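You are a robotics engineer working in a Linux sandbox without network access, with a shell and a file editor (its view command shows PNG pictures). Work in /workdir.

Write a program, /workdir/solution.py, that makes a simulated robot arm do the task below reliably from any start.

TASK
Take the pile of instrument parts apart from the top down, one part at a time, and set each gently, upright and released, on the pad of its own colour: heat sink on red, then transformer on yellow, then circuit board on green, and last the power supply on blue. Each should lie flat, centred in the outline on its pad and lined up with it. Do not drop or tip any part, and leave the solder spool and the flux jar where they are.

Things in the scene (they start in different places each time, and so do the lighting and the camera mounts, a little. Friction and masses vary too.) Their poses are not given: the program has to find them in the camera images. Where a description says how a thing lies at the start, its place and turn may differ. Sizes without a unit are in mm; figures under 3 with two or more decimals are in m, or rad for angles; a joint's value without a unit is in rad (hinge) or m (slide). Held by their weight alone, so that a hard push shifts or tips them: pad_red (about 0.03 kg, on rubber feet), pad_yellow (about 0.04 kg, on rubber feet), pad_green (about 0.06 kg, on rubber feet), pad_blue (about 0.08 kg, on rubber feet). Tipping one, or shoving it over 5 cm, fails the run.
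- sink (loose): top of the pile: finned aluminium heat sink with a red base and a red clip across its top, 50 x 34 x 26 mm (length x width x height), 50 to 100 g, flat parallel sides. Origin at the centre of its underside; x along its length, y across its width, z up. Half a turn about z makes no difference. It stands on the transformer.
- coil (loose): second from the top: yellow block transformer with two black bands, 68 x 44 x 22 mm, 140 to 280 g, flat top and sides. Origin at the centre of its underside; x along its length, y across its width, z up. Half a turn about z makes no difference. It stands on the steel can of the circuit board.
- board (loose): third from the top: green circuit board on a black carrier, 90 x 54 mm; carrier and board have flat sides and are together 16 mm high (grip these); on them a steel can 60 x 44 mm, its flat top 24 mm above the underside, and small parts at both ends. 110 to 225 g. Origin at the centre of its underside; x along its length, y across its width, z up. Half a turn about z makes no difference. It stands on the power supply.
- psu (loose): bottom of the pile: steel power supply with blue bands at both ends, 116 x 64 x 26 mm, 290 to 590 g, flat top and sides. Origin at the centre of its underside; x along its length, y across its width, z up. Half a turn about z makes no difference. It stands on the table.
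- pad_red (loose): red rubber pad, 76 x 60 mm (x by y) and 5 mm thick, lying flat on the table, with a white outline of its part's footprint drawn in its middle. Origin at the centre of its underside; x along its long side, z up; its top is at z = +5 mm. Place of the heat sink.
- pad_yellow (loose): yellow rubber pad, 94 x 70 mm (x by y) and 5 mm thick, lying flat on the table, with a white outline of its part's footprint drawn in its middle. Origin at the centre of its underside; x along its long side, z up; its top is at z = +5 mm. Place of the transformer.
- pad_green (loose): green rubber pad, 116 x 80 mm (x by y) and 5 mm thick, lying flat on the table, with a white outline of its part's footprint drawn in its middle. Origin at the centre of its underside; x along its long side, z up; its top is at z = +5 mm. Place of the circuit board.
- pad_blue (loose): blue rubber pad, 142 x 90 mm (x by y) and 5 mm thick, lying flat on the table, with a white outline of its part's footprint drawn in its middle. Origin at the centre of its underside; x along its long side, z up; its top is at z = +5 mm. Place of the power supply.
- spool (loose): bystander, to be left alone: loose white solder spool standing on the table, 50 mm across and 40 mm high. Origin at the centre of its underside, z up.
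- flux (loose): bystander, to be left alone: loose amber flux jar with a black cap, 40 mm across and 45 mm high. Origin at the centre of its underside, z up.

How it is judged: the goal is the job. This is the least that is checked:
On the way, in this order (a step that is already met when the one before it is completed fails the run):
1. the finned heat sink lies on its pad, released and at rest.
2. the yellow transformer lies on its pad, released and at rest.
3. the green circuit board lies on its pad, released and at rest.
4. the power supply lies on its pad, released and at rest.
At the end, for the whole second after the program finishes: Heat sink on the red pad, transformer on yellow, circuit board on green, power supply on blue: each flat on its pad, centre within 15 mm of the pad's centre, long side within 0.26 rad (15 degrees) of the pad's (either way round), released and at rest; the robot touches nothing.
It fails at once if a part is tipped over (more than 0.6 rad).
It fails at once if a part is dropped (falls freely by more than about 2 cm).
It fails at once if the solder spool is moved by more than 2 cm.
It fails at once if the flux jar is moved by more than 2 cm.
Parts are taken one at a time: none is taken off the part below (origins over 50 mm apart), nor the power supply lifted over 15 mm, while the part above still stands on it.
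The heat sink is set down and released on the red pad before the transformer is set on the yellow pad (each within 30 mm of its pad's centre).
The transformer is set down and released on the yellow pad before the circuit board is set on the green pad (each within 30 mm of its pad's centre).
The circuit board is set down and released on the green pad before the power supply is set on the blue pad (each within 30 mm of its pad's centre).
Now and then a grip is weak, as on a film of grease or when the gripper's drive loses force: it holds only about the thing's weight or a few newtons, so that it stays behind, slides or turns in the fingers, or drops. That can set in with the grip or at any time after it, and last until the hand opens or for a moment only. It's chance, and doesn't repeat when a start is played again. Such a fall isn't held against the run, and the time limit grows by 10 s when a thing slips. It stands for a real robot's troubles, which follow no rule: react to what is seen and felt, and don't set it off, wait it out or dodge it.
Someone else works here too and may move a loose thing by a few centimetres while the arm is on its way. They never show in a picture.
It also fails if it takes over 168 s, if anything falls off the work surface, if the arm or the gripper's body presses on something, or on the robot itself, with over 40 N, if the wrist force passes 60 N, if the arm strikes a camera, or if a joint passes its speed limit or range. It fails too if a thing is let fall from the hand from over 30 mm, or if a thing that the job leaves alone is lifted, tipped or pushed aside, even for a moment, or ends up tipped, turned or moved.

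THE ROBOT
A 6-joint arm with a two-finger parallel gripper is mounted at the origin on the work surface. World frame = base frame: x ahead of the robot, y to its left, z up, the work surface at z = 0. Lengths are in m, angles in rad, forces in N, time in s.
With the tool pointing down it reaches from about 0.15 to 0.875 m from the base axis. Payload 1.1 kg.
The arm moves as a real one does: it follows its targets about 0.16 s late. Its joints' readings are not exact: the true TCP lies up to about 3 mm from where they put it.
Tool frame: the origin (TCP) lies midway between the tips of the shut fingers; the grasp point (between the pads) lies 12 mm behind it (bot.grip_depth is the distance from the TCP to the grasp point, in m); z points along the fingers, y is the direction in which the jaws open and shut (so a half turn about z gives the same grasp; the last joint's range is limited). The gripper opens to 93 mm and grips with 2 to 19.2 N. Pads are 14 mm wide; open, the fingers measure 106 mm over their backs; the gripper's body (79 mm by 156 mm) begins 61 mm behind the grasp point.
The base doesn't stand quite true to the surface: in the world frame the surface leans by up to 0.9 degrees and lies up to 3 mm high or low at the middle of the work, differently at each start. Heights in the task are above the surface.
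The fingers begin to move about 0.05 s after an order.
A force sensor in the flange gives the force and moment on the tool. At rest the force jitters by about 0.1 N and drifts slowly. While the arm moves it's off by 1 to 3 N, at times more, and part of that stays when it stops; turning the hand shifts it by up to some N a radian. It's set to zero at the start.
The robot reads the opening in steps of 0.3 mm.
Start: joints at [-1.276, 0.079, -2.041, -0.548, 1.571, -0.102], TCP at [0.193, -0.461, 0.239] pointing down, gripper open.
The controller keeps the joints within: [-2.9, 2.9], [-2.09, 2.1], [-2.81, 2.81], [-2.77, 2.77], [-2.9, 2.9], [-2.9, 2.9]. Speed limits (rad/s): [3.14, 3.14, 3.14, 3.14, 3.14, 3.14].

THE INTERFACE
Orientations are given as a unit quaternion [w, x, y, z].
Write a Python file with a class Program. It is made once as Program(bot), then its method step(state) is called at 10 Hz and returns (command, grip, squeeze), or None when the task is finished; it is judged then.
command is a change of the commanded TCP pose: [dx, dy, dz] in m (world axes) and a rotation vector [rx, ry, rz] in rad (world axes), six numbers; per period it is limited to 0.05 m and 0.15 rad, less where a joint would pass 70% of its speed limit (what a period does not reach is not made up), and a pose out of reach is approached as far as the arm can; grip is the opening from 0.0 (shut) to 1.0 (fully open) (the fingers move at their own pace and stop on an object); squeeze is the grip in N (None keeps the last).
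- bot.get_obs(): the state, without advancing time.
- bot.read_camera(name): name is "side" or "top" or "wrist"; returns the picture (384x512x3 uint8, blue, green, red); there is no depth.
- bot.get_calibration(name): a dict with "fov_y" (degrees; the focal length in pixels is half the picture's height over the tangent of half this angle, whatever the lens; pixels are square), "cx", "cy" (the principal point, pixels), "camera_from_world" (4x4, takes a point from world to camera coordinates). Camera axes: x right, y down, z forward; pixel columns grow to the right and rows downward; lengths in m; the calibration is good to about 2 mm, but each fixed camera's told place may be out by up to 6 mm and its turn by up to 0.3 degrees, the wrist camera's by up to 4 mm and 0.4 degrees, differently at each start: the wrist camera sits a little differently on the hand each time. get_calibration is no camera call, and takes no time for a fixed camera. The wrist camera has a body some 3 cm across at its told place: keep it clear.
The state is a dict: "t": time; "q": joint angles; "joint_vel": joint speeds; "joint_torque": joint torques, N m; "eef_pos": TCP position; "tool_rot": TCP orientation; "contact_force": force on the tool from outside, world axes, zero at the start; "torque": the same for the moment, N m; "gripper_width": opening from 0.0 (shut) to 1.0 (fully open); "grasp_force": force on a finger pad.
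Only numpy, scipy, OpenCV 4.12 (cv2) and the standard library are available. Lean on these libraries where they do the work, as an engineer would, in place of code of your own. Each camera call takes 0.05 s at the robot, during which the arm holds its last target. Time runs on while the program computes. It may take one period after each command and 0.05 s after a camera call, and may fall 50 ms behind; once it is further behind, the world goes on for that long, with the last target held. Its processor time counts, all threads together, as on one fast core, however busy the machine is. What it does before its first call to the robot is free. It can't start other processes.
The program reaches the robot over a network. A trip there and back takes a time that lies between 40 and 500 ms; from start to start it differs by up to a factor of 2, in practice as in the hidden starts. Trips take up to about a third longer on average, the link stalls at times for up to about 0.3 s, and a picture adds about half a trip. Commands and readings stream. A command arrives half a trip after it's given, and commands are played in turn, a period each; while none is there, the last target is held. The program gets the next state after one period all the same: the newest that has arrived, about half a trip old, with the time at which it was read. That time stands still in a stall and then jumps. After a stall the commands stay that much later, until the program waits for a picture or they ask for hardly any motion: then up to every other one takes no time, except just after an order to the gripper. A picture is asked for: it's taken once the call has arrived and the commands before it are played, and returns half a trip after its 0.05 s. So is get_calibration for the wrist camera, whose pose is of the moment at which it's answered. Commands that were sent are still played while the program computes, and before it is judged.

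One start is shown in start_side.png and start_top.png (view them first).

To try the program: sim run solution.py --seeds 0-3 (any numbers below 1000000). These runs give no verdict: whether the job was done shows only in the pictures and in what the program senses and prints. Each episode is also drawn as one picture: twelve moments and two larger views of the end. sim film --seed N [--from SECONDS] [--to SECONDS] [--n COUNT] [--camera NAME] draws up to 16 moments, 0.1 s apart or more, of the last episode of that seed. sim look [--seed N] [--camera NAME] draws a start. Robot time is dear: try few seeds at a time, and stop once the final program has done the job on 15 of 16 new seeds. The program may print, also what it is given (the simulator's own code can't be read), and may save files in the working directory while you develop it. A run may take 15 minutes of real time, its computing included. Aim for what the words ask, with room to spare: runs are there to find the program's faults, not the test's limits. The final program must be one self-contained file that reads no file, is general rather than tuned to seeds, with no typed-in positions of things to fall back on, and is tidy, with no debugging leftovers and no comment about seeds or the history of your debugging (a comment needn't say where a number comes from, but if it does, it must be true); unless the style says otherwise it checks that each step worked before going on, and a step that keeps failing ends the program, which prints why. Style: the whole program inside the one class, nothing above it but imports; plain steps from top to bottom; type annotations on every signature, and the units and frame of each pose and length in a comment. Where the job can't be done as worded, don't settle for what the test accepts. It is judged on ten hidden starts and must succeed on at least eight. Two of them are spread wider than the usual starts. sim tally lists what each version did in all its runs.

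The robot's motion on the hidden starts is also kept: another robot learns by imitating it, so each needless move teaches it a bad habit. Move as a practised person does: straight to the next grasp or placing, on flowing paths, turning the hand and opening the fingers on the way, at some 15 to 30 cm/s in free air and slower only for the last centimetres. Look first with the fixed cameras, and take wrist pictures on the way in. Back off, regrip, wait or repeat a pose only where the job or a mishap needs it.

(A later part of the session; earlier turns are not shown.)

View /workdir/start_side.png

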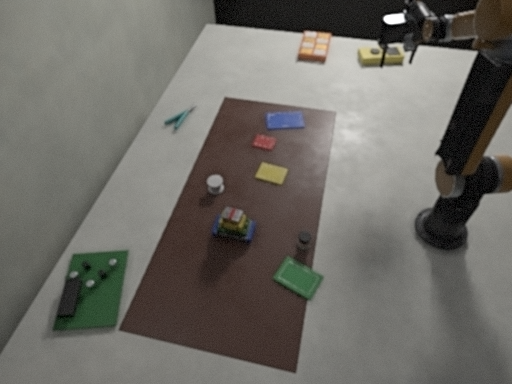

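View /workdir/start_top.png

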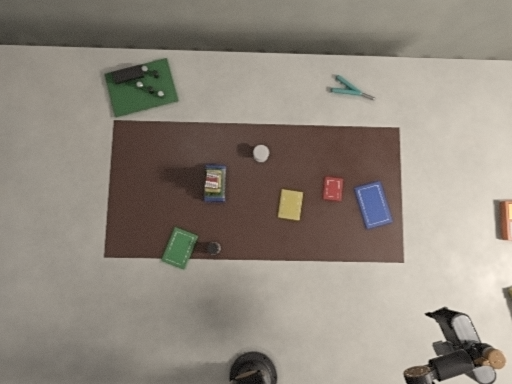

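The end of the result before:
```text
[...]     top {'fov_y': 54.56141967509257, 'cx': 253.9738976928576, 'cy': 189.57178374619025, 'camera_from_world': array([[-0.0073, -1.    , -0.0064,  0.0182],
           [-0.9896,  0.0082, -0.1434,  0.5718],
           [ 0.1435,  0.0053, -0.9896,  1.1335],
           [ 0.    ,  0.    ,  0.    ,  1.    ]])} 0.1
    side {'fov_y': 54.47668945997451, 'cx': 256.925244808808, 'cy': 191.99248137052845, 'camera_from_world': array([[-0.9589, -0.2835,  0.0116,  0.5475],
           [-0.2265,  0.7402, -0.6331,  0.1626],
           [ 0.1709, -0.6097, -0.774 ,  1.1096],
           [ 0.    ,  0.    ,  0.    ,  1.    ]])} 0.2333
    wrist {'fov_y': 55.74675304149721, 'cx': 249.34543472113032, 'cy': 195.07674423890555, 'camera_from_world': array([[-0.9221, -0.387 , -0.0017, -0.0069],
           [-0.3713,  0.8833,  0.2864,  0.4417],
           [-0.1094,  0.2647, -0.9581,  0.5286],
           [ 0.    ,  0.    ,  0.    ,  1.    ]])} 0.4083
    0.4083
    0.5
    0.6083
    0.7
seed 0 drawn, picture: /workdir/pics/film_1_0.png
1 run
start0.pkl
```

```bash
cd /workdir; python3 -c "
import pickle,numpy as np,cv2
from scipy.spatial.transform import Rotation as R
np.set_printoptions(precision=4,suppress=True)
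d=pickle.load(open('data/start0.pkl','rb'));o=d['obs']
T=np.eye(4);T[:3,:3]=R.from_quat(o['tool_rot'],scalar_first=True).as_matrix();T[:3,3]=o['eef_pos']
print(T)
print(np.linalg.inv(T)@np.linalg.inv(d['wrist'][1]['camera_from_world']))
for c in ('top','side'):print(np.linalg.inv(d[c][1]['camera_from_world']))
cv2.imwrite('m1.png',np.hstack([cv2.resize(d['top'][0][130:290,230:420],None,fx=5,fy=5,interpolation=cv2.INTER_CUBIC),cv2.resize(d['side'][0][100:260,200:360],None,fx=5,fy=5,interpolation=cv2.INTER_CUBIC)]))
"
```

View /workdir/m1.png

View /workdir/pics/film_1_0.png

```text
[[ 0.3865 -0.9223 -0.0005  0.1931]
 [-0.9223 -0.3865  0.0019 -0.4605]
 [-0.0019 -0.0002 -1.      0.2379]
 [ 0.      0.      0.      1.    ]]
[[ 0.0006 -0.9587 -0.2845  0.075 ]
 [ 1.      0.001  -0.0012  0.0072]
 [ 0.0015 -0.2845  0.9587 -0.1423]
 [ 0.      0.      0.      1.    ]]
[[-0.0073 -0.9896  0.1435  0.4034]
 [-1.      0.0082  0.0053  0.0074]
 [-0.0064 -0.1434 -0.9896  1.2039]
 [ 0.      0.      0.      1.    ]]
[[-0.9589 -0.2265  0.1709  0.3722]
 [-0.2835  0.7402 -0.6097  0.7115]
 [ 0.0116 -0.6331 -0.774   0.9554]
 [ 0.      0.      0.      1.    ]]
```

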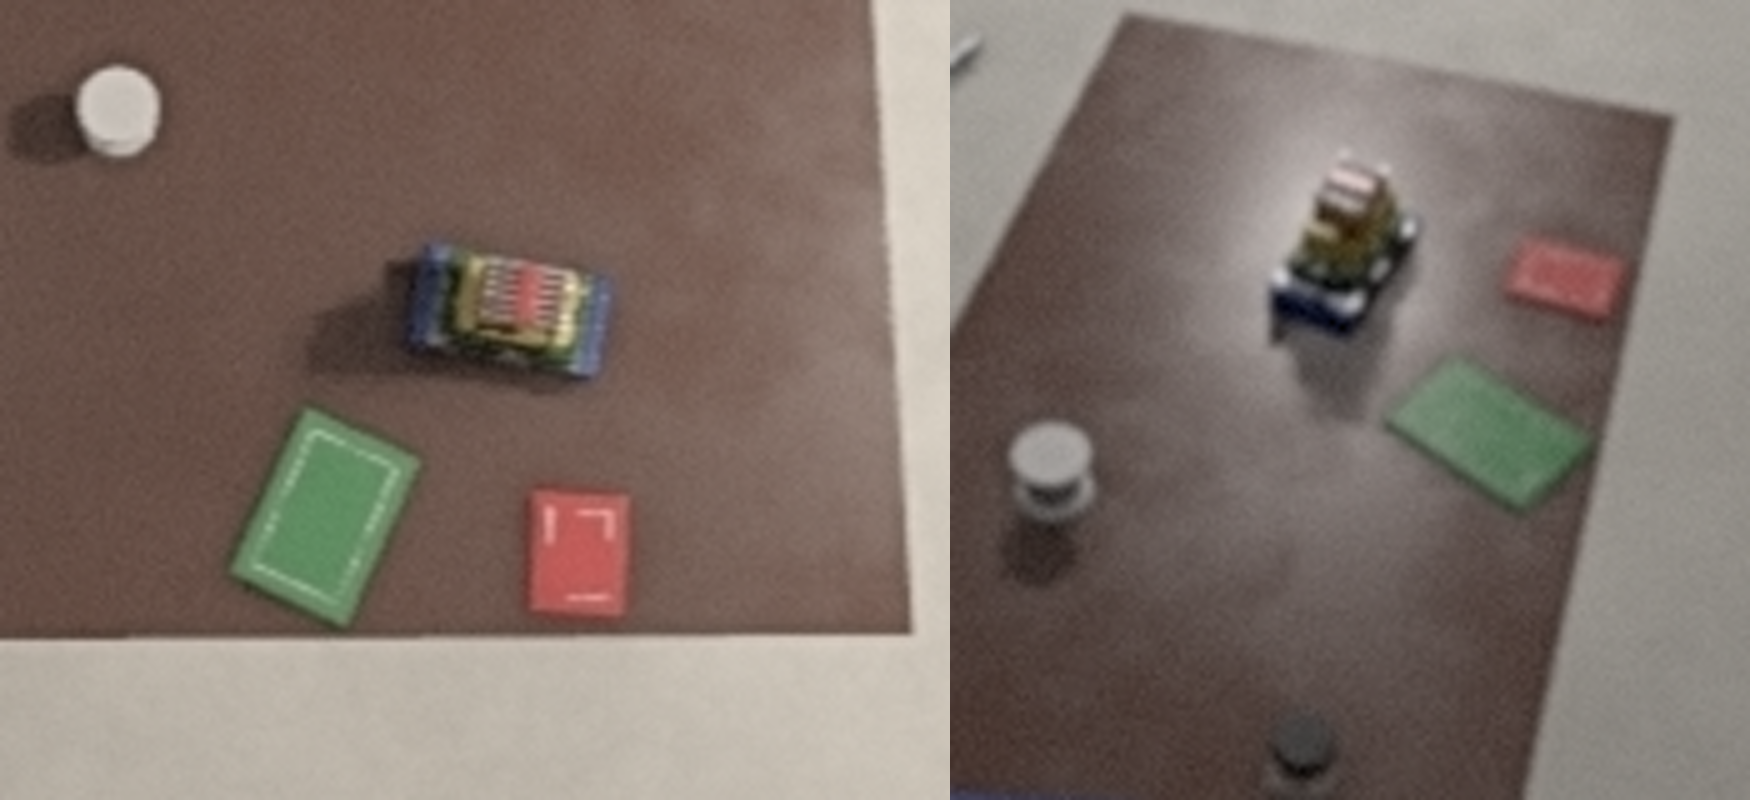

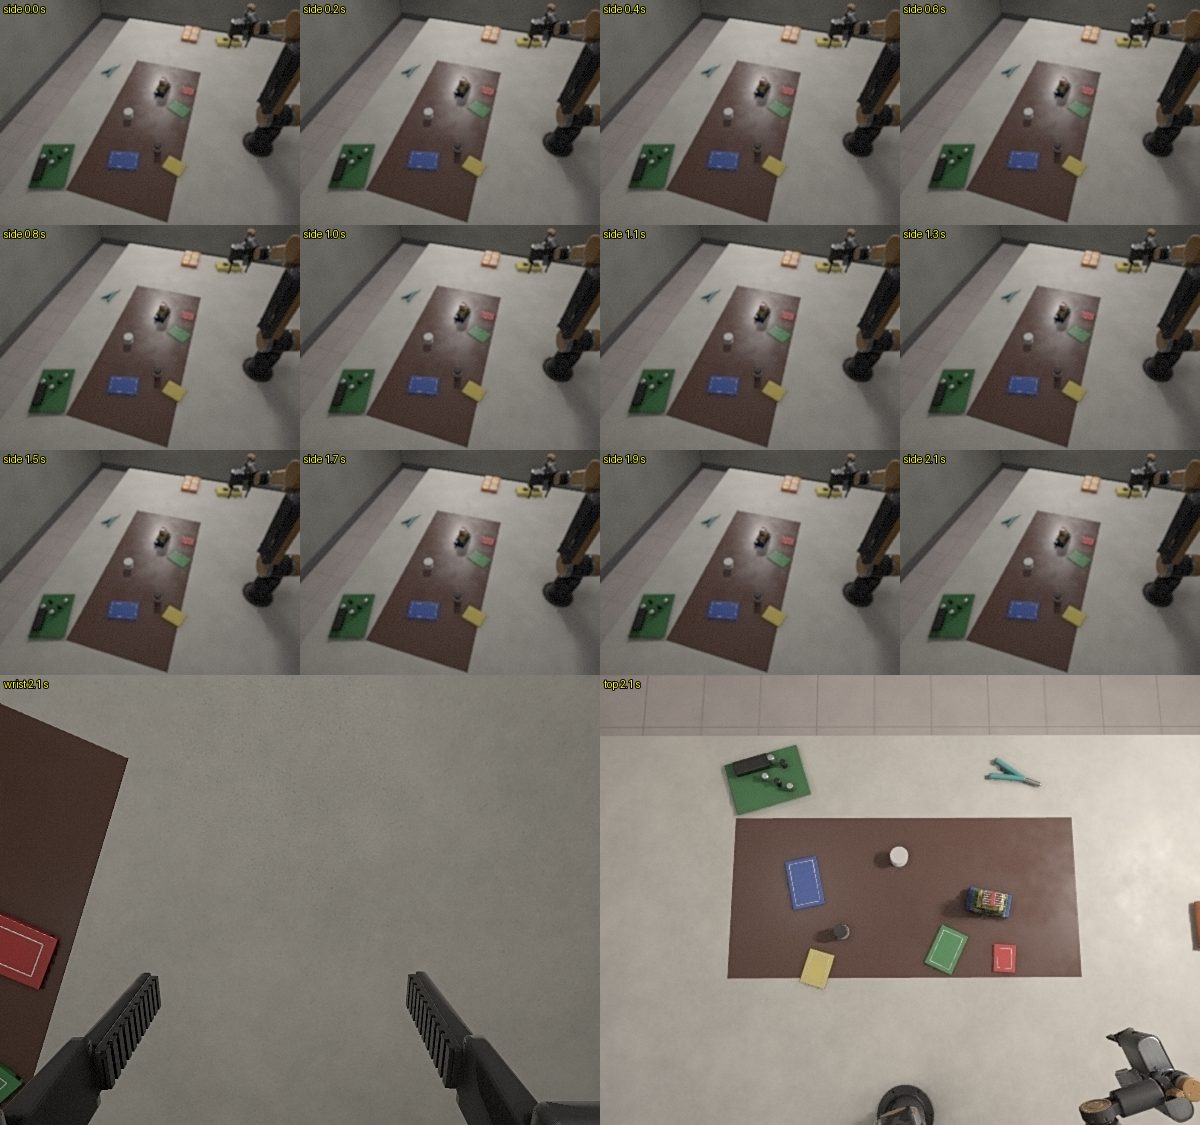

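```bash
cd /workdir; mkdir -p looks; for s in $(seq 0 47); do p=$(sim look --seed $s --camera top | awk '{print $2}'); cp $p looks/top$s.png; done; python3 -c "
import cv2,numpy as np
r=lambda i:cv2.imread(f'looks/top{i}.png')[90:310,70:450]
cv2.imwrite('m1.png',np.vstack([np.hstack([r(8+i*5+j) for j in range(5)]) for i in range(8)]))
"
```

View /workdir/m1.png

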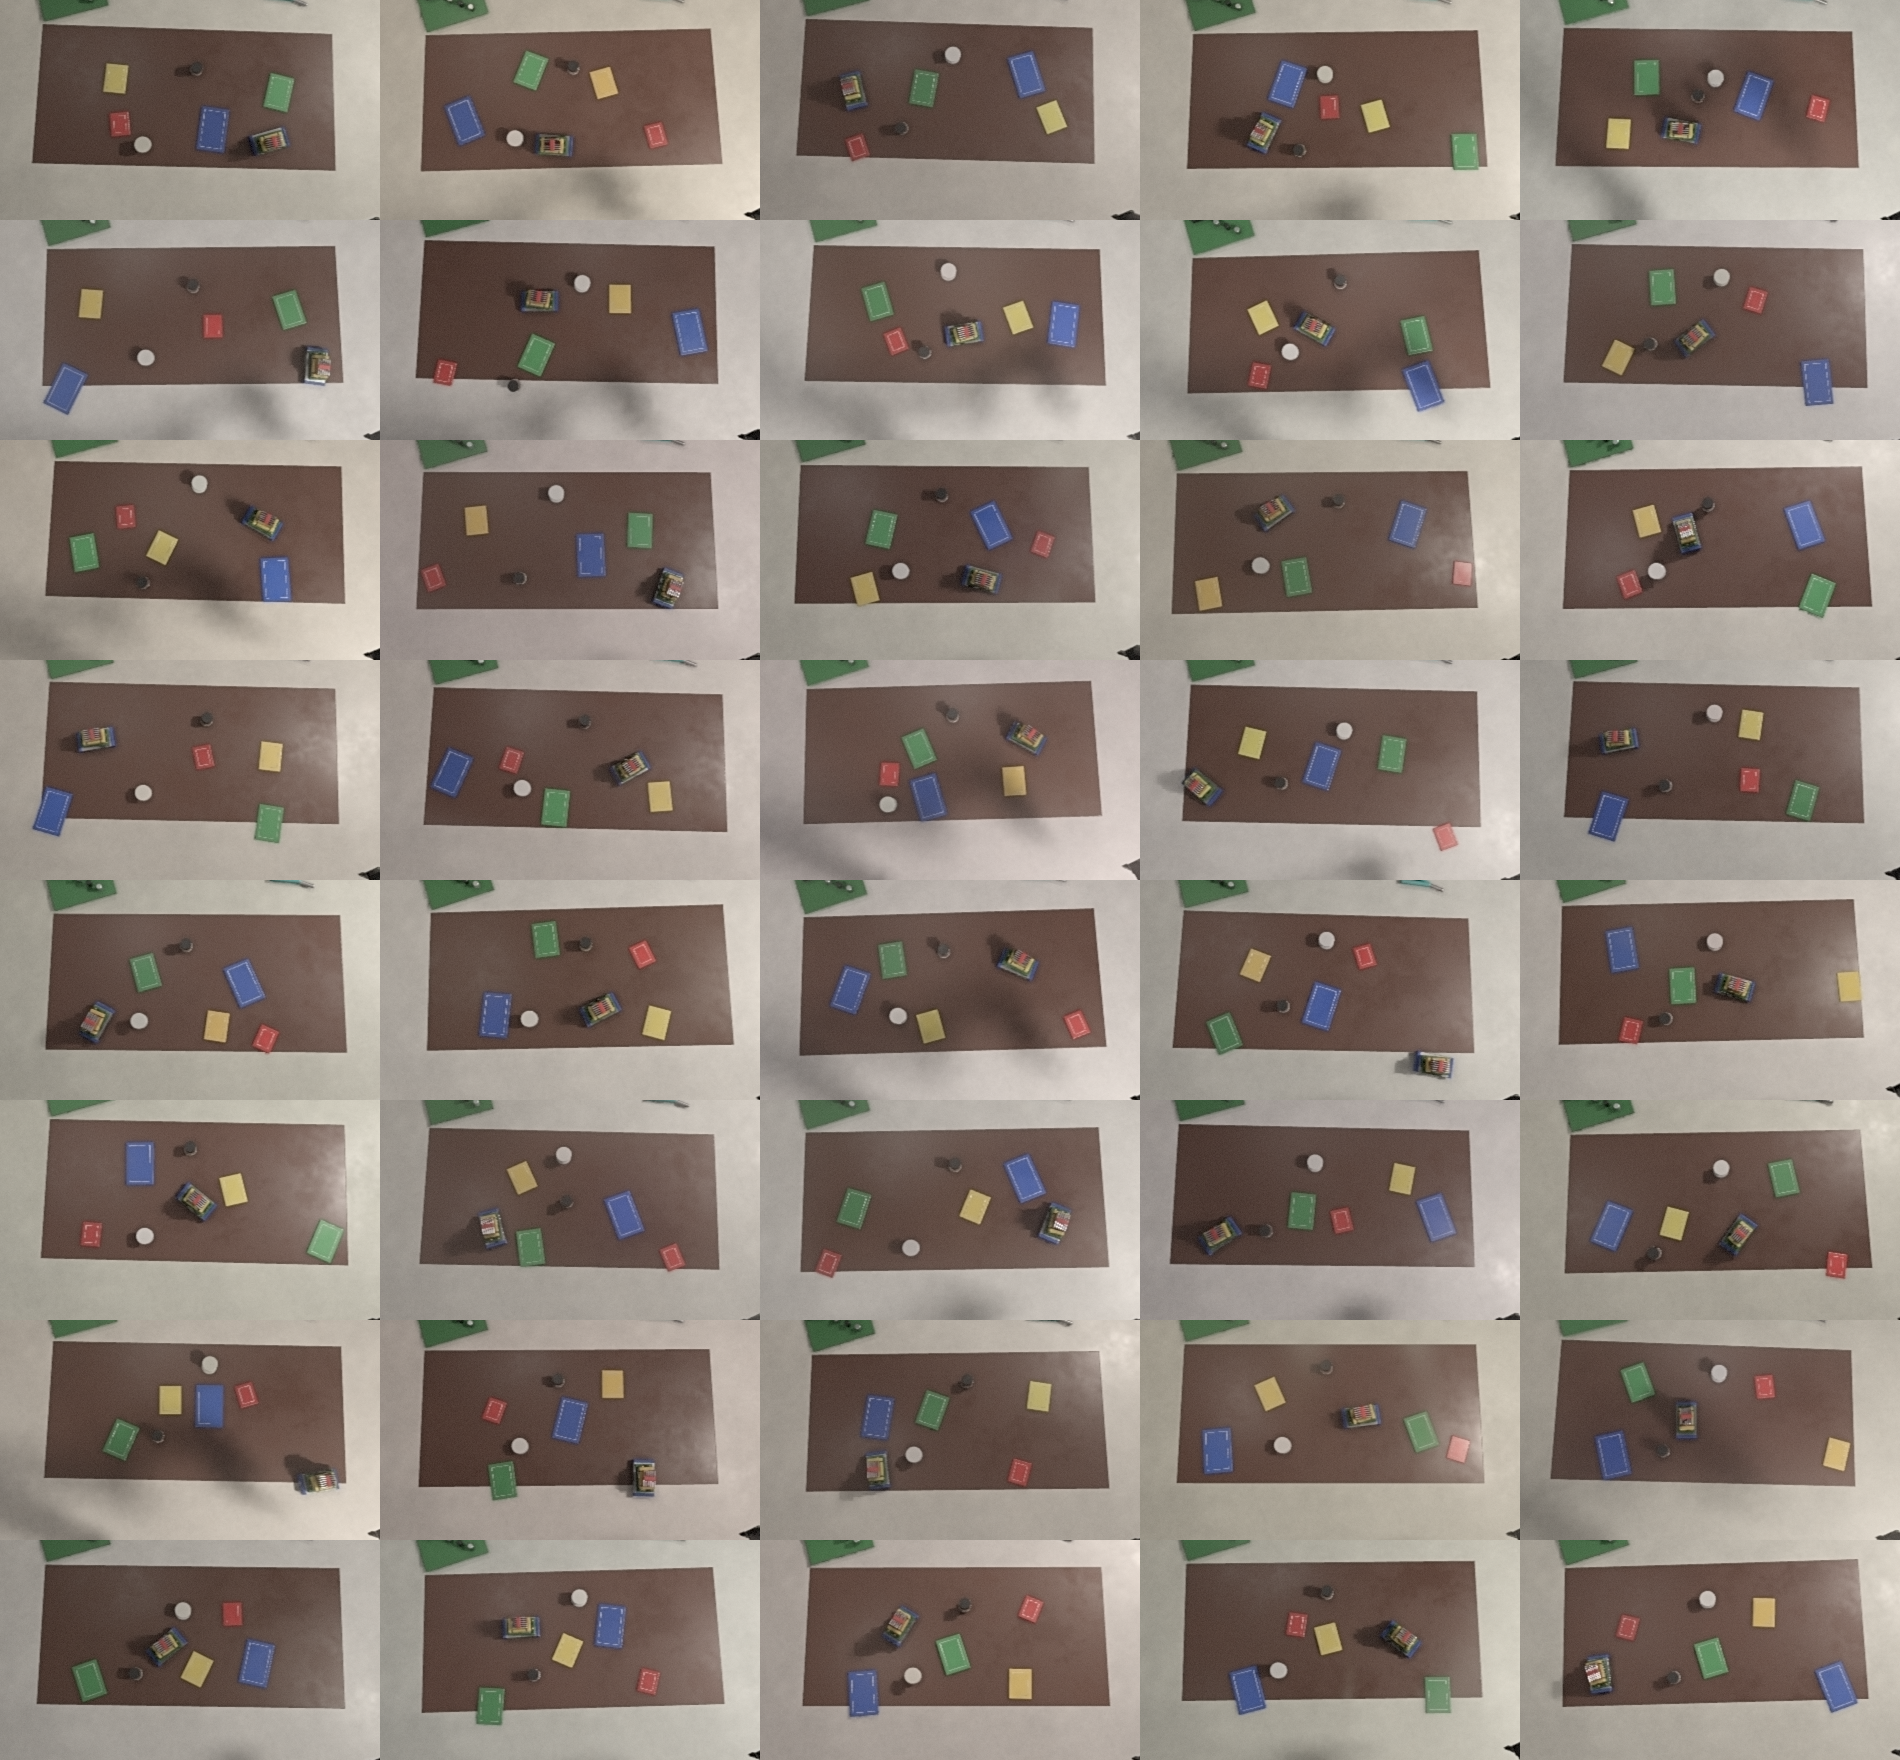

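```bash
cd /workdir; cat > dev/probe1.py <<'E'
import numpy as np, cv2, pickle, time, os
from scipy.spatial.transform import Rotation as R
class Program:
    def __init__(s, bot):
        s.bot=bot; s.log=[]; s.pics=[]; s.g=s.run(); s.grip=1.0
        s.st=bot.get_obs(); s.p=s.st['eef_pos'].copy(); M=R.from_quat(s.st['tool_rot'],scalar_first=True).as_matrix(); s.yaw=np.arctan2(M[1,0],M[0,0])
    def pic(s,tag,cal=False):
        a=s.bot.get_obs(); im=s.bot.read_camera('wrist'); b=s.bot.get_obs()
        c=s.bot.get_calibration('wrist') if cal else None
        s.pics.append(dict(tag=tag,a=a,b=b,im=im,cal=c,c=s.bot.get_obs(),n=len(s.log)))
    def move(s,p,yaw,T,pics=()):
        p0=s.p.copy();y0=s.yaw;n=int(T*10)
        for i in range(1,n+1):
            u=i/n;u=u*u*(3-2*u)
            q=p0+(np.array(p)-p0)*u;y=y0+(yaw-y0)*u
            c=np.r_[q-s.p,0,0,y-s.yaw];s.p=q;s.yaw=y
            yield c
            if i in pics: s.pic('moving')
    def wait(s,n):
        for i in range(n): yield np.zeros(6)
    def run(s):
        c=s.bot.get_calibration('top');f=192/np.tan(np.radians(c['fov_y']/2));W=np.linalg.inv(c['camera_from_world'])
        def bp(u,v,z):
            d=W[:3,:3]@[(u-c['cx'])/f,(v-c['cy'])/f,1];return W[:3,3]+d*(z-W[2,3])/d[2]
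        P=bp(335,188.5,.098);print(P)
        yaw=-np.pi/2-0.12
        s.pic('start',True)
        yield from s.move([P[0],P[1],.22],yaw,2)
        yield from s.wait(6); s.pic('still',True)
        yield from s.move([P[0],P[1],.15],yaw,1)
        yield from s.wait(6); s.pic('still',True)
        yield from s.move([P[0],P[1],.12],yaw,.6)
        yield from s.wait(6); s.pic('still',True)
        yield from s.move([P[0]-.1,P[1],.2],yaw,1.0,(5,10))
        yield from s.move([P[0]+.1,P[1],.2],yaw,1.4,(5,8))
        yield from s.wait(6); s.pic('still',True)
        yield from s.move([P[0],P[1],.2],yaw+1.5,1.8,(9,18))
        s.grip=0.5
        yield from s.wait(8); s.pic('still',True)
        s.grip=0.0
        yield from s.wait(8); s.pic('still',True)
        pickle.dump((s.log,s.pics),open('/workdir/data/probe1.pkl','wb'))
    def step(s,st):
        s.st=st
        c=next(s.g,None)
        if c is None: return None
        s.log.append((st,s.p.copy(),s.yaw,s.grip))
        return c,s.grip,None
E
sim run dev/probe1.py --seeds 0; python3 -c "
import pickle,numpy as np,cv2
np.set_printoptions(precision=4,suppress=True,linewidth=200)
log,pics=pickle.load(open('data/probe1.pkl','rb'))
for st,p,y,g in log: print('%.3f'%st['t'],p,st['eef_pos'],st['contact_force'].round(1),g,round(st['gripper_width'],3))
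for p in pics: print(p['tag'],p['n'],p['a']['t'],p['b']['t'],p['c']['t'])
cv2.imwrite('m1.png',np.vstack([np.hstack([pics[1+i*4+j]['im'] for j in range(4)]) for i in range(3)]))
"
```

View /workdir/m1.png

```text
seed 0: ran (15.34 s)
  peaks (forces smoothed over 0.04 s; joint_speed as a share of its limit): {'wrist_N': 0.94, 'joint_speed': 0.4}
  printed:
    [ 0.56492537 -0.22959132  0.098     ]
seed 0 drawn, picture: /workdir/pics/film_2_0.png
1 run
0.000 [ 0.1958 -0.4589  0.2376] [ 0.1931 -0.4605  0.2377] [0. 0. 0.] 1.0 1.001
0.258 [ 0.2035 -0.4541  0.2372] [ 0.1931 -0.4605  0.2379] [-0.   0.1  0.1] 1.0 1.001
0.367 [ 0.2157 -0.4465  0.2367] [ 0.1933 -0.4604  0.2379] [-0.4  0.  -0.1] 1.0 1.001
0.467 [ 0.2317 -0.4365  0.2359] [ 0.1954 -0.4597  0.2384] [-0.8 -0.4 -0.4] 1.0 1.001
0.567 [ 0.2512 -0.4245  0.235 ] [ 0.201  -0.4565  0.2383] [-0.5  0.2 -1.3] 1.0 1.001
0.667 [ 0.2734 -0.4107  0.2339] [ 0.2113 -0.4501  0.2378] [-0.6  0.2  0.3] 1.0 1.001
0.717 [ 0.2978 -0.3955  0.2327] [ 0.218  -0.446   0.2375] [-0.8 -0.6 -0.4] 1.0 1.001
0.867 [ 0.324  -0.3792  0.2315] [ 0.2435 -0.4304  0.2364] [-0.2 -1.  -0.8] 1.0 1.001
0.967 [ 0.3512 -0.3623  0.2302] [ 0.2644 -0.4176  0.2358] [-0.6 -1.1 -1.2] 1.0 1.001
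1.067 [ 0.379  -0.3451  0.2289] [ 0.2875 -0.4028  0.2352] [0.7 0.9 0. ] 1.0 1.001
1.167 [ 0.4068 -0.3278  0.2275] [ 0.3125 -0.3867  0.2336] [ 1.7 -0.6 -0.9] 1.0 1.001
1.267 [ 0.434  -0.3109  0.2262] [ 0.3391 -0.3703  0.2324] [ 1.2 -0.3 -0.3] 1.0 1.001
1.367 [ 0.4602 -0.2947  0.225 ] [ 0.3665 -0.3534  0.2311] [ 1.9  1.4 -1.1] 1.0 1.001
1.467 [ 0.4846 -0.2795  0.2238] [ 0.3941 -0.3362  0.2299] [ 2.6 -0.9 -0.5] 1.0 1.001
1.567 [ 0.5068 -0.2657  0.2228] [ 0.4216 -0.3193  0.2288] [ 2.1 -1.  -0.2] 1.0 1.001
1.667 [ 0.5263 -0.2536  0.2218] [ 0.4481 -0.3029  0.2276] [ 3.9 -1.7 -0.1] 1.0 1.001
1.767 [ 0.5423 -0.2436  0.2211] [ 0.4731 -0.2872  0.2264] [ 3.4  0.1 -1.1] 1.0 1.001
1.867 [ 0.5545 -0.2361  0.2205] [ 0.4962 -0.2727  0.2252] [ 4.6 -1.6 -0.3] 1.0 1.001
1.967 [ 0.5622 -0.2313  0.2201] [ 0.5167 -0.2598  0.2242] [ 5.3 -2.4 -0.4] 1.0 1.001
2.067 [ 0.5649 -0.2296  0.22  ] [ 0.5342 -0.2488  0.2232] [ 4.7 -2.6 -0.8] 1.0 1.001
2.167 [ 0.5649 -0.2296  0.22  ] [ 0.5479 -0.24    0.2224] [ 4.4 -1.9 -0.6] 1.0 1.001
2.267 [ 0.5649 -0.2296  0.22  ] [ 0.5575 -0.234   0.2218] [ 4.5 -1.8  0.4] 1.0 1.001
2.367 [ 0.5649 -0.2296  0.22  ] [ 0.5626 -0.231   0.2214] [ 4.5 -2.2 -0.9] 1.0 1.001
2.467 [ 0.5649 -0.2296  0.22  ] [ 0.5643 -0.2304  0.2211] [ 4.8 -2.1 -0.3] 1.0 1.001
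2.567 [ 0.5649 -0.2296  0.22  ] [ 0.5647 -0.2304  0.2211] [ 4.8 -2.5 -0.2] 1.0 1.001
2.667 [ 0.5649 -0.2296  0.22  ] [ 0.5648 -0.2305  0.221 ] [ 4.8 -2.4 -0.4] 1.0 1.001
2.767 [ 0.5649 -0.2296  0.218 ] [ 0.5649 -0.2304  0.221 ] [ 5.  -2.1 -0.5] 1.0 1.001
3.083 [ 0.5649 -0.2296  0.2127] [ 0.5651 -0.2302  0.2208] [ 5.  -2.5 -0.5] 1.0 1.001
3.183 [ 0.5649 -0.2296  0.2049] [ 0.5651 -0.2302  0.2205] [ 4.8 -2.6 -0.6] 1.0 1.001
3.283 [ 0.5649 -0.2296  0.1954] [ 0.5659 -0.2306  0.2194] [ 4.8 -2.4  0.4] 1.0 1.001
3.375 [ 0.5649 -0.2296  0.185 ] [ 0.5658 -0.2305  0.2148] [ 4.4 -2.8 -0. ] 1.0 1.001
3.483 [ 0.5649 -0.2296  0.1746] [ 0.5655 -0.2304  0.2062] [ 4.7 -1.5  0.1] 1.0 1.001
3.583 [ 0.5649 -0.2296  0.1651] [ 0.5653 -0.2303  0.1968] [ 4.9 -2.4  0. ] 1.0 1.001
3.675 [ 0.5649 -0.2296  0.1573] [ 0.5652 -0.2302  0.1873] [ 4.2 -2.2 -0. ] 1.0 1.001
3.783 [ 0.5649 -0.2296  0.152 ] [ 0.5651 -0.2302  0.1763] [ 4.9 -2.8  0.5] 1.0 1.001
3.875 [ 0.5649 -0.2296  0.15  ] [ 0.5651 -0.2302  0.1676] [ 5.2 -2.  -0. ] 1.0 1.001
3.983 [ 0.5649 -0.2296  0.15  ] [ 0.565  -0.2301  0.1591] [ 4.4 -2.   0.3] 1.0 1.001
4.083 [ 0.5649 -0.2296  0.15  ] [ 0.565  -0.2301  0.1538] [ 4.9 -2.5 -0.2] 1.0 1.001
4.175 [ 0.5649 -0.2296  0.15  ] [ 0.565  -0.2302  0.1516] [ 4.9 -2.2 -0.1] 1.0 1.001
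4.275 [ 0.5649 -0.2296  0.15  ] [ 0.5652 -0.2302  0.1511] [ 5.2 -2.1  0.1] 1.0 1.001
4.383 [ 0.5649 -0.2296  0.15  ] [ 0.5652 -0.2303  0.1512] [ 5.1 -2.3 -0.3] 1.0 1.001
4.483 [ 0.5649 -0.2296  0.15  ] [ 0.5652 -0.2303  0.1511] [ 4.9 -2.  -0.2] 1.0 1.001
4.575 [ 0.5649 -0.2296  0.1478] [ 0.5652 -0.2302  0.1511] [ 5.  -2.1 -0.3] 1.0 1.001
4.875 [ 0.5649 -0.2296  0.1422] [ 0.5652 -0.2302  0.1508] [ 4.9 -2.2 -0.2] 1.0 1.001
4.975 [ 0.5649 -0.2296  0.135 ] [ 0.5652 -0.2303  0.1506] [ 4.8 -2.4 -0.4] 1.0 1.001
5.067 [ 0.5649 -0.2296  0.1278] [ 0.5653 -0.2303  0.1488] [ 5.  -2.7 -0.2] 1.0 1.001
5.175 [ 0.5649 -0.2296  0.1222] [ 0.5653 -0.2303  0.1437] [ 4.3 -3.3  0.1] 1.0 1.001
5.275 [ 0.5649 -0.2296  0.12  ] [ 0.5651 -0.2302  0.1368] [ 4.8 -2.8 -0.1] 1.0 1.001
5.375 [ 0.5649 -0.2296  0.12  ] [ 0.565  -0.2301  0.1297] [ 4.7 -1.8  0.1] 1.0 1.001
5.475 [ 0.5649 -0.2296  0.12  ] [ 0.5649 -0.2301  0.1241] [ 4.7 -2.3 -0.1] 1.0 1.001
5.575 [ 0.5649 -0.2296  0.12  ] [ 0.5649 -0.2301  0.1213] [ 4.8 -2.2 -0.4] 1.0 1.001
5.675 [ 0.5649 -0.2296  0.12  ] [ 0.5651 -0.2302  0.1209] [ 5.1 -2.3  0. ] 1.0 1.001
5.767 [ 0.5649 -0.2296  0.12  ] [ 0.5652 -0.2302  0.121 ] [ 4.9 -2.3 -0.3] 1.0 1.001
5.867 [ 0.5649 -0.2296  0.12  ] [ 0.5652 -0.2303  0.121 ] [ 4.8 -2.2  0. ] 1.0 1.001
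5.975 [ 0.5621 -0.2296  0.1222] [ 0.5652 -0.2303  0.121 ] [ 4.8 -2.2 -0. ] 1.0 1.001
6.267 [ 0.5545 -0.2296  0.1283] [ 0.5651 -0.2302  0.1209] [ 5.  -2.6 -0.1] 1.0 1.001
6.358 [ 0.5433 -0.2296  0.1373] [ 0.5645 -0.2299  0.1204] [ 5.2 -2.5 -0.3] 1.0 1.001
6.458 [ 0.5297 -0.2296  0.1482] [ 0.5616 -0.229   0.1214] [ 5.1 -2.3 -0.8] 1.0 1.001
6.567 [ 0.5149 -0.2296  0.16  ] [ 0.5542 -0.2292  0.1278] [ 4.4 -3.  -1. ] 1.0 1.001
6.667 [ 0.5001 -0.2296  0.1718] [ 0.5438 -0.2296  0.1371] [ 6.1 -2.3 -0.6] 1.0 1.001
6.900 [ 0.4865 -0.2296  0.1827] [ 0.5186 -0.2303  0.16  ] [ 4.1 -2.5  1.8] 1.0 1.001
6.992 [ 0.4753 -0.2296  0.1917] [ 0.5133 -0.23    0.1621] [ 5.9 -2.3 -0.7] 1.0 1.001
7.100 [ 0.4677 -0.2296  0.1978] [ 0.501  -0.2297  0.1705] [ 5.2 -1.7  0.2] 1.0 1.001
7.200 [ 0.4649 -0.2296  0.2   ] [ 0.4887 -0.23    0.1814] [ 4.7 -1.9 -0.1] 1.0 1.001
7.300 [ 0.4678 -0.2296  0.2   ] [ 0.4779 -0.2301  0.1907] [ 4.8 -2.7 -0.5] 1.0 1.001
7.533 [ 0.476  -0.2296  0.2   ] [ 0.4661 -0.2302  0.2003] [ 5.3 -1.8 -0.1] 1.0 1.001
7.633 [ 0.4885 -0.2296  0.2   ] [ 0.4656 -0.2301  0.2002] [ 5.3 -1.9 -0.3] 1.0 1.001
7.733 [ 0.5046 -0.2296  0.2   ] [ 0.4678 -0.2305  0.2008] [ 4.4 -1.5 -0.3] 1.0 1.001
7.825 [ 0.5232 -0.2296  0.2   ] [ 0.4745 -0.2308  0.2012] [ 4.4 -1.9 -0.4] 1.0 1.001
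7.933 [ 0.5436 -0.2296  0.2   ] [ 0.4872 -0.2307  0.2012] [ 4.4 -0.9  0.2] 1.0 1.001
8.175 [ 0.5649 -0.2296  0.2   ] [ 0.5198 -0.2303  0.2001] [ 4.8 -1.9 -0.2] 1.0 1.001
8.267 [ 0.5862 -0.2296  0.2   ] [ 0.5265 -0.2303  0.2006] [ 4.  -2.  -0.4] 1.0 1.001
8.375 [ 0.6066 -0.2296  0.2   ] [ 0.5435 -0.2307  0.2016] [ 3.8 -3.2 -0.3] 1.0 1.001
8.617 [ 0.6253 -0.2296  0.2   ] [ 0.5825 -0.2302  0.2   ] [ 5.2 -3.3 -0.7] 1.0 1.001
8.708 [ 0.6413 -0.2296  0.2   ] [ 0.5852 -0.2301  0.2001] [ 4.1 -2.7  0. ] 1.0 1.001
8.817 [ 0.6538 -0.2296  0.2   ] [ 0.5958 -0.2307  0.2021] [ 3.9 -1.7 -1. ] 1.0 1.001
8.908 [ 0.662  -0.2296  0.2   ] [ 0.6113 -0.2309  0.2023] [ 4.6 -3.1  0.3] 1.0 1.001
9.017 [ 0.6649 -0.2296  0.2   ] [ 0.6297 -0.2307  0.2016] [ 4.4 -2.4  0.1] 1.0 1.001
9.117 [ 0.6649 -0.2296  0.2   ] [ 0.6443 -0.2305  0.2012] [ 4.5 -2.8  0.4] 1.0 1.001
9.208 [ 0.6649 -0.2296  0.2   ] [ 0.6545 -0.2304  0.201 ] [ 4.3 -3.1 -0.7] 1.0 1.001
9.317 [ 0.6649 -0.2296  0.2   ] [ 0.6616 -0.2303  0.2007] [ 5.1 -2.2 -0.3] 1.0 1.001
9.417 [ 0.6649 -0.2296  0.2   ] [ 0.664  -0.2303  0.2008] [ 4.8 -2.3 -0.4] 1.0 1.001
9.450 [ 0.6649 -0.2296  0.2   ] [ 0.6643 -0.2303  0.2008] [ 4.6 -2.2 -0.4] 1.0 1.001
9.617 [ 0.6649 -0.2296  0.2   ] [ 0.6649 -0.2304  0.2011] [ 4.8 -2.5 -0.4] 1.0 1.001
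9.717 [ 0.664  -0.2296  0.2   ] [ 0.665  -0.2303  0.2011] [ 4.5 -2.6 -0.4] 1.0 1.001
10.050 [ 0.6615 -0.2296  0.2   ] [ 0.6651 -0.2302  0.2008] [ 4.6 -2.8 -0.3] 1.0 1.001
10.158 [ 0.6575 -0.2296  0.2   ] [ 0.6651 -0.2302  0.2008] [ 4.8 -2.3 -0.2] 1.0 1.001
10.258 [ 0.6523 -0.2296  0.2   ] [ 0.6645 -0.23    0.2002] [ 4.1 -2.3 -0.4] 1.0 1.001
10.358 [ 0.6461 -0.2296  0.2   ] [ 0.6621 -0.2292  0.1994] [ 4.5 -2.6 -0. ] 1.0 1.001
10.458 [ 0.639  -0.2296  0.2   ] [ 0.6585 -0.2289  0.1994] [ 4.4 -1.2 -0.8] 1.0 1.001
10.542 [ 0.6313 -0.2296  0.2   ] [ 0.6544 -0.2289  0.1995] [ 4.4 -1.6  0.3] 1.0 1.001
10.650 [ 0.6232 -0.2296  0.2   ] [ 0.648  -0.2289  0.1995] [ 3.2 -1.3  0.6] 1.0 1.001
10.758 [ 0.6149 -0.2296  0.2   ] [ 0.6406 -0.229   0.1996] [ 0.5 -1.1  0.9] 1.0 1.001
10.850 [ 0.6066 -0.2296  0.2   ] [ 0.6337 -0.229   0.1996] [-0.2 -0.7 -0.9] 1.0 1.001
11.092 [ 0.5985 -0.2296  0.2   ] [ 0.6176 -0.2292  0.2002] [-2.4 -0.3 -0.3] 1.0 1.001
11.192 [ 0.5909 -0.2296  0.2   ] [ 0.6146 -0.2291  0.1999] [-3.2  0.9 -0.6] 1.0 1.001
11.292 [ 0.5838 -0.2296  0.2   ] [ 0.608  -0.229   0.1995] [-4.5 -0.4 -0.2] 1.0 1.001
11.392 [ 0.5775 -0.2296  0.2   ] [ 0.6004 -0.2291  0.1997] [-4.9 -0.4 -0.3] 1.0 1.001
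11.483 [ 0.5723 -0.2296  0.2   ] [ 0.5935 -0.2291  0.1999] [-6.2 -0.4 -1.3] 1.0 1.001
11.592 [ 0.5684 -0.2296  0.2   ] [ 0.5861 -0.2292  0.2   ] [-7.6 -0.5  0.4] 1.0 1.001
11.683 [ 0.5658 -0.2296  0.2   ] [ 0.5805 -0.2292  0.2   ] [-7.7 -2.3  1. ] 1.0 1.001
11.783 [ 0.5649 -0.2296  0.2   ] [ 0.5751 -0.2292  0.2   ] [-7.9 -2.7 -0. ] 1.0 1.001
11.892 [ 0.5649 -0.2296  0.2   ] [ 0.5705 -0.2292  0.2001] [-8.5 -3.3 -0.6] 0.5 1.001
12.133 [ 0.5649 -0.2296  0.2   ] [ 0.566  -0.2295  0.2003] [-9.7 -2.9 -0.3] 0.5 1.001
12.233 [ 0.5649 -0.2296  0.2   ] [ 0.5656 -0.2297  0.2004] [-9.6 -2.7 -0.1] 0.5 0.803
12.325 [ 0.5649 -0.2296  0.2   ] [ 0.5654 -0.2299  0.2006] [-9.9 -2.5 -0.2] 0.5 0.565
12.433 [ 0.5649 -0.2296  0.2   ] [ 0.5652 -0.2301  0.2007] [-10.1  -2.5  -0.1] 0.5 0.506
12.533 [ 0.5649 -0.2296  0.2   ] [ 0.5652 -0.2302  0.2007] [-9.7 -2.4  0. ] 0.5 0.501
12.633 [ 0.5649 -0.2296  0.2   ] [ 0.5651 -0.2302  0.2008] [-9.8 -2.5  0.2] 0.5 0.501
12.733 [ 0.5649 -0.2296  0.2   ] [ 0.5651 -0.2302  0.2008] [-9.9 -2.5 -0.2] 0.5 0.501
12.833 [ 0.5649 -0.2296  0.2   ] [ 0.5651 -0.2302  0.2008] [-9.6 -2.6  0. ] 0.0 0.501
13.125 [ 0.5649 -0.2296  0.2   ] [ 0.5651 -0.2302  0.2008] [-9.6 -2.7 -0.1] 0.0 0.501
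13.225 [ 0.5649 -0.2296  0.2   ] [ 0.5651 -0.2302  0.2008] [-9.8 -2.9 -0. ] 0.0 0.303
13.325 [ 0.5649 -0.2296  0.2   ] [ 0.5651 -0.2302  0.2008] [-9.8 -2.8 -0.2] 0.0 0.055
13.425 [ 0.5649 -0.2296  0.2   ] [ 0.5651 -0.2302  0.2008] [-9.7 -2.7 -0.1] 0.0 0.006
13.525 [ 0.5649 -0.2296  0.2   ] [ 0.5651 -0.2302  0.2008] [-9.6 -2.9  0.1] 0.0 0.006
13.625 [ 0.5649 -0.2296  0.2   ] [ 0.5651 -0.2302  0.2008] [-9.8 -2.8 -0.1] 0.0 0.006
13.725 [ 0.5649 -0.2296  0.2   ] [ 0.5651 -0.2302  0.2008] [-10.   -2.9  -0. ] 0.0 0.006
start 0 0.0 0.1 0.1667
still 26 2.7667 2.9333 2.9833
still 42 4.575 4.725 4.775
still 54 5.975 6.1167 6.1667
moving 59 6.6667 6.7917 6.7917
moving 64 7.3 7.4333 7.4333
moving 69 7.9333 8.075 8.075
moving 72 8.375 8.5167 8.5167
still 84 9.7167 9.9 9.9583
moving 93 10.85 10.9917 10.9917
moving 102 11.8917 12.025 12.025
still 110 12.8333 12.9583 13.025
still 118 13.825 13.9583 14.0167
```

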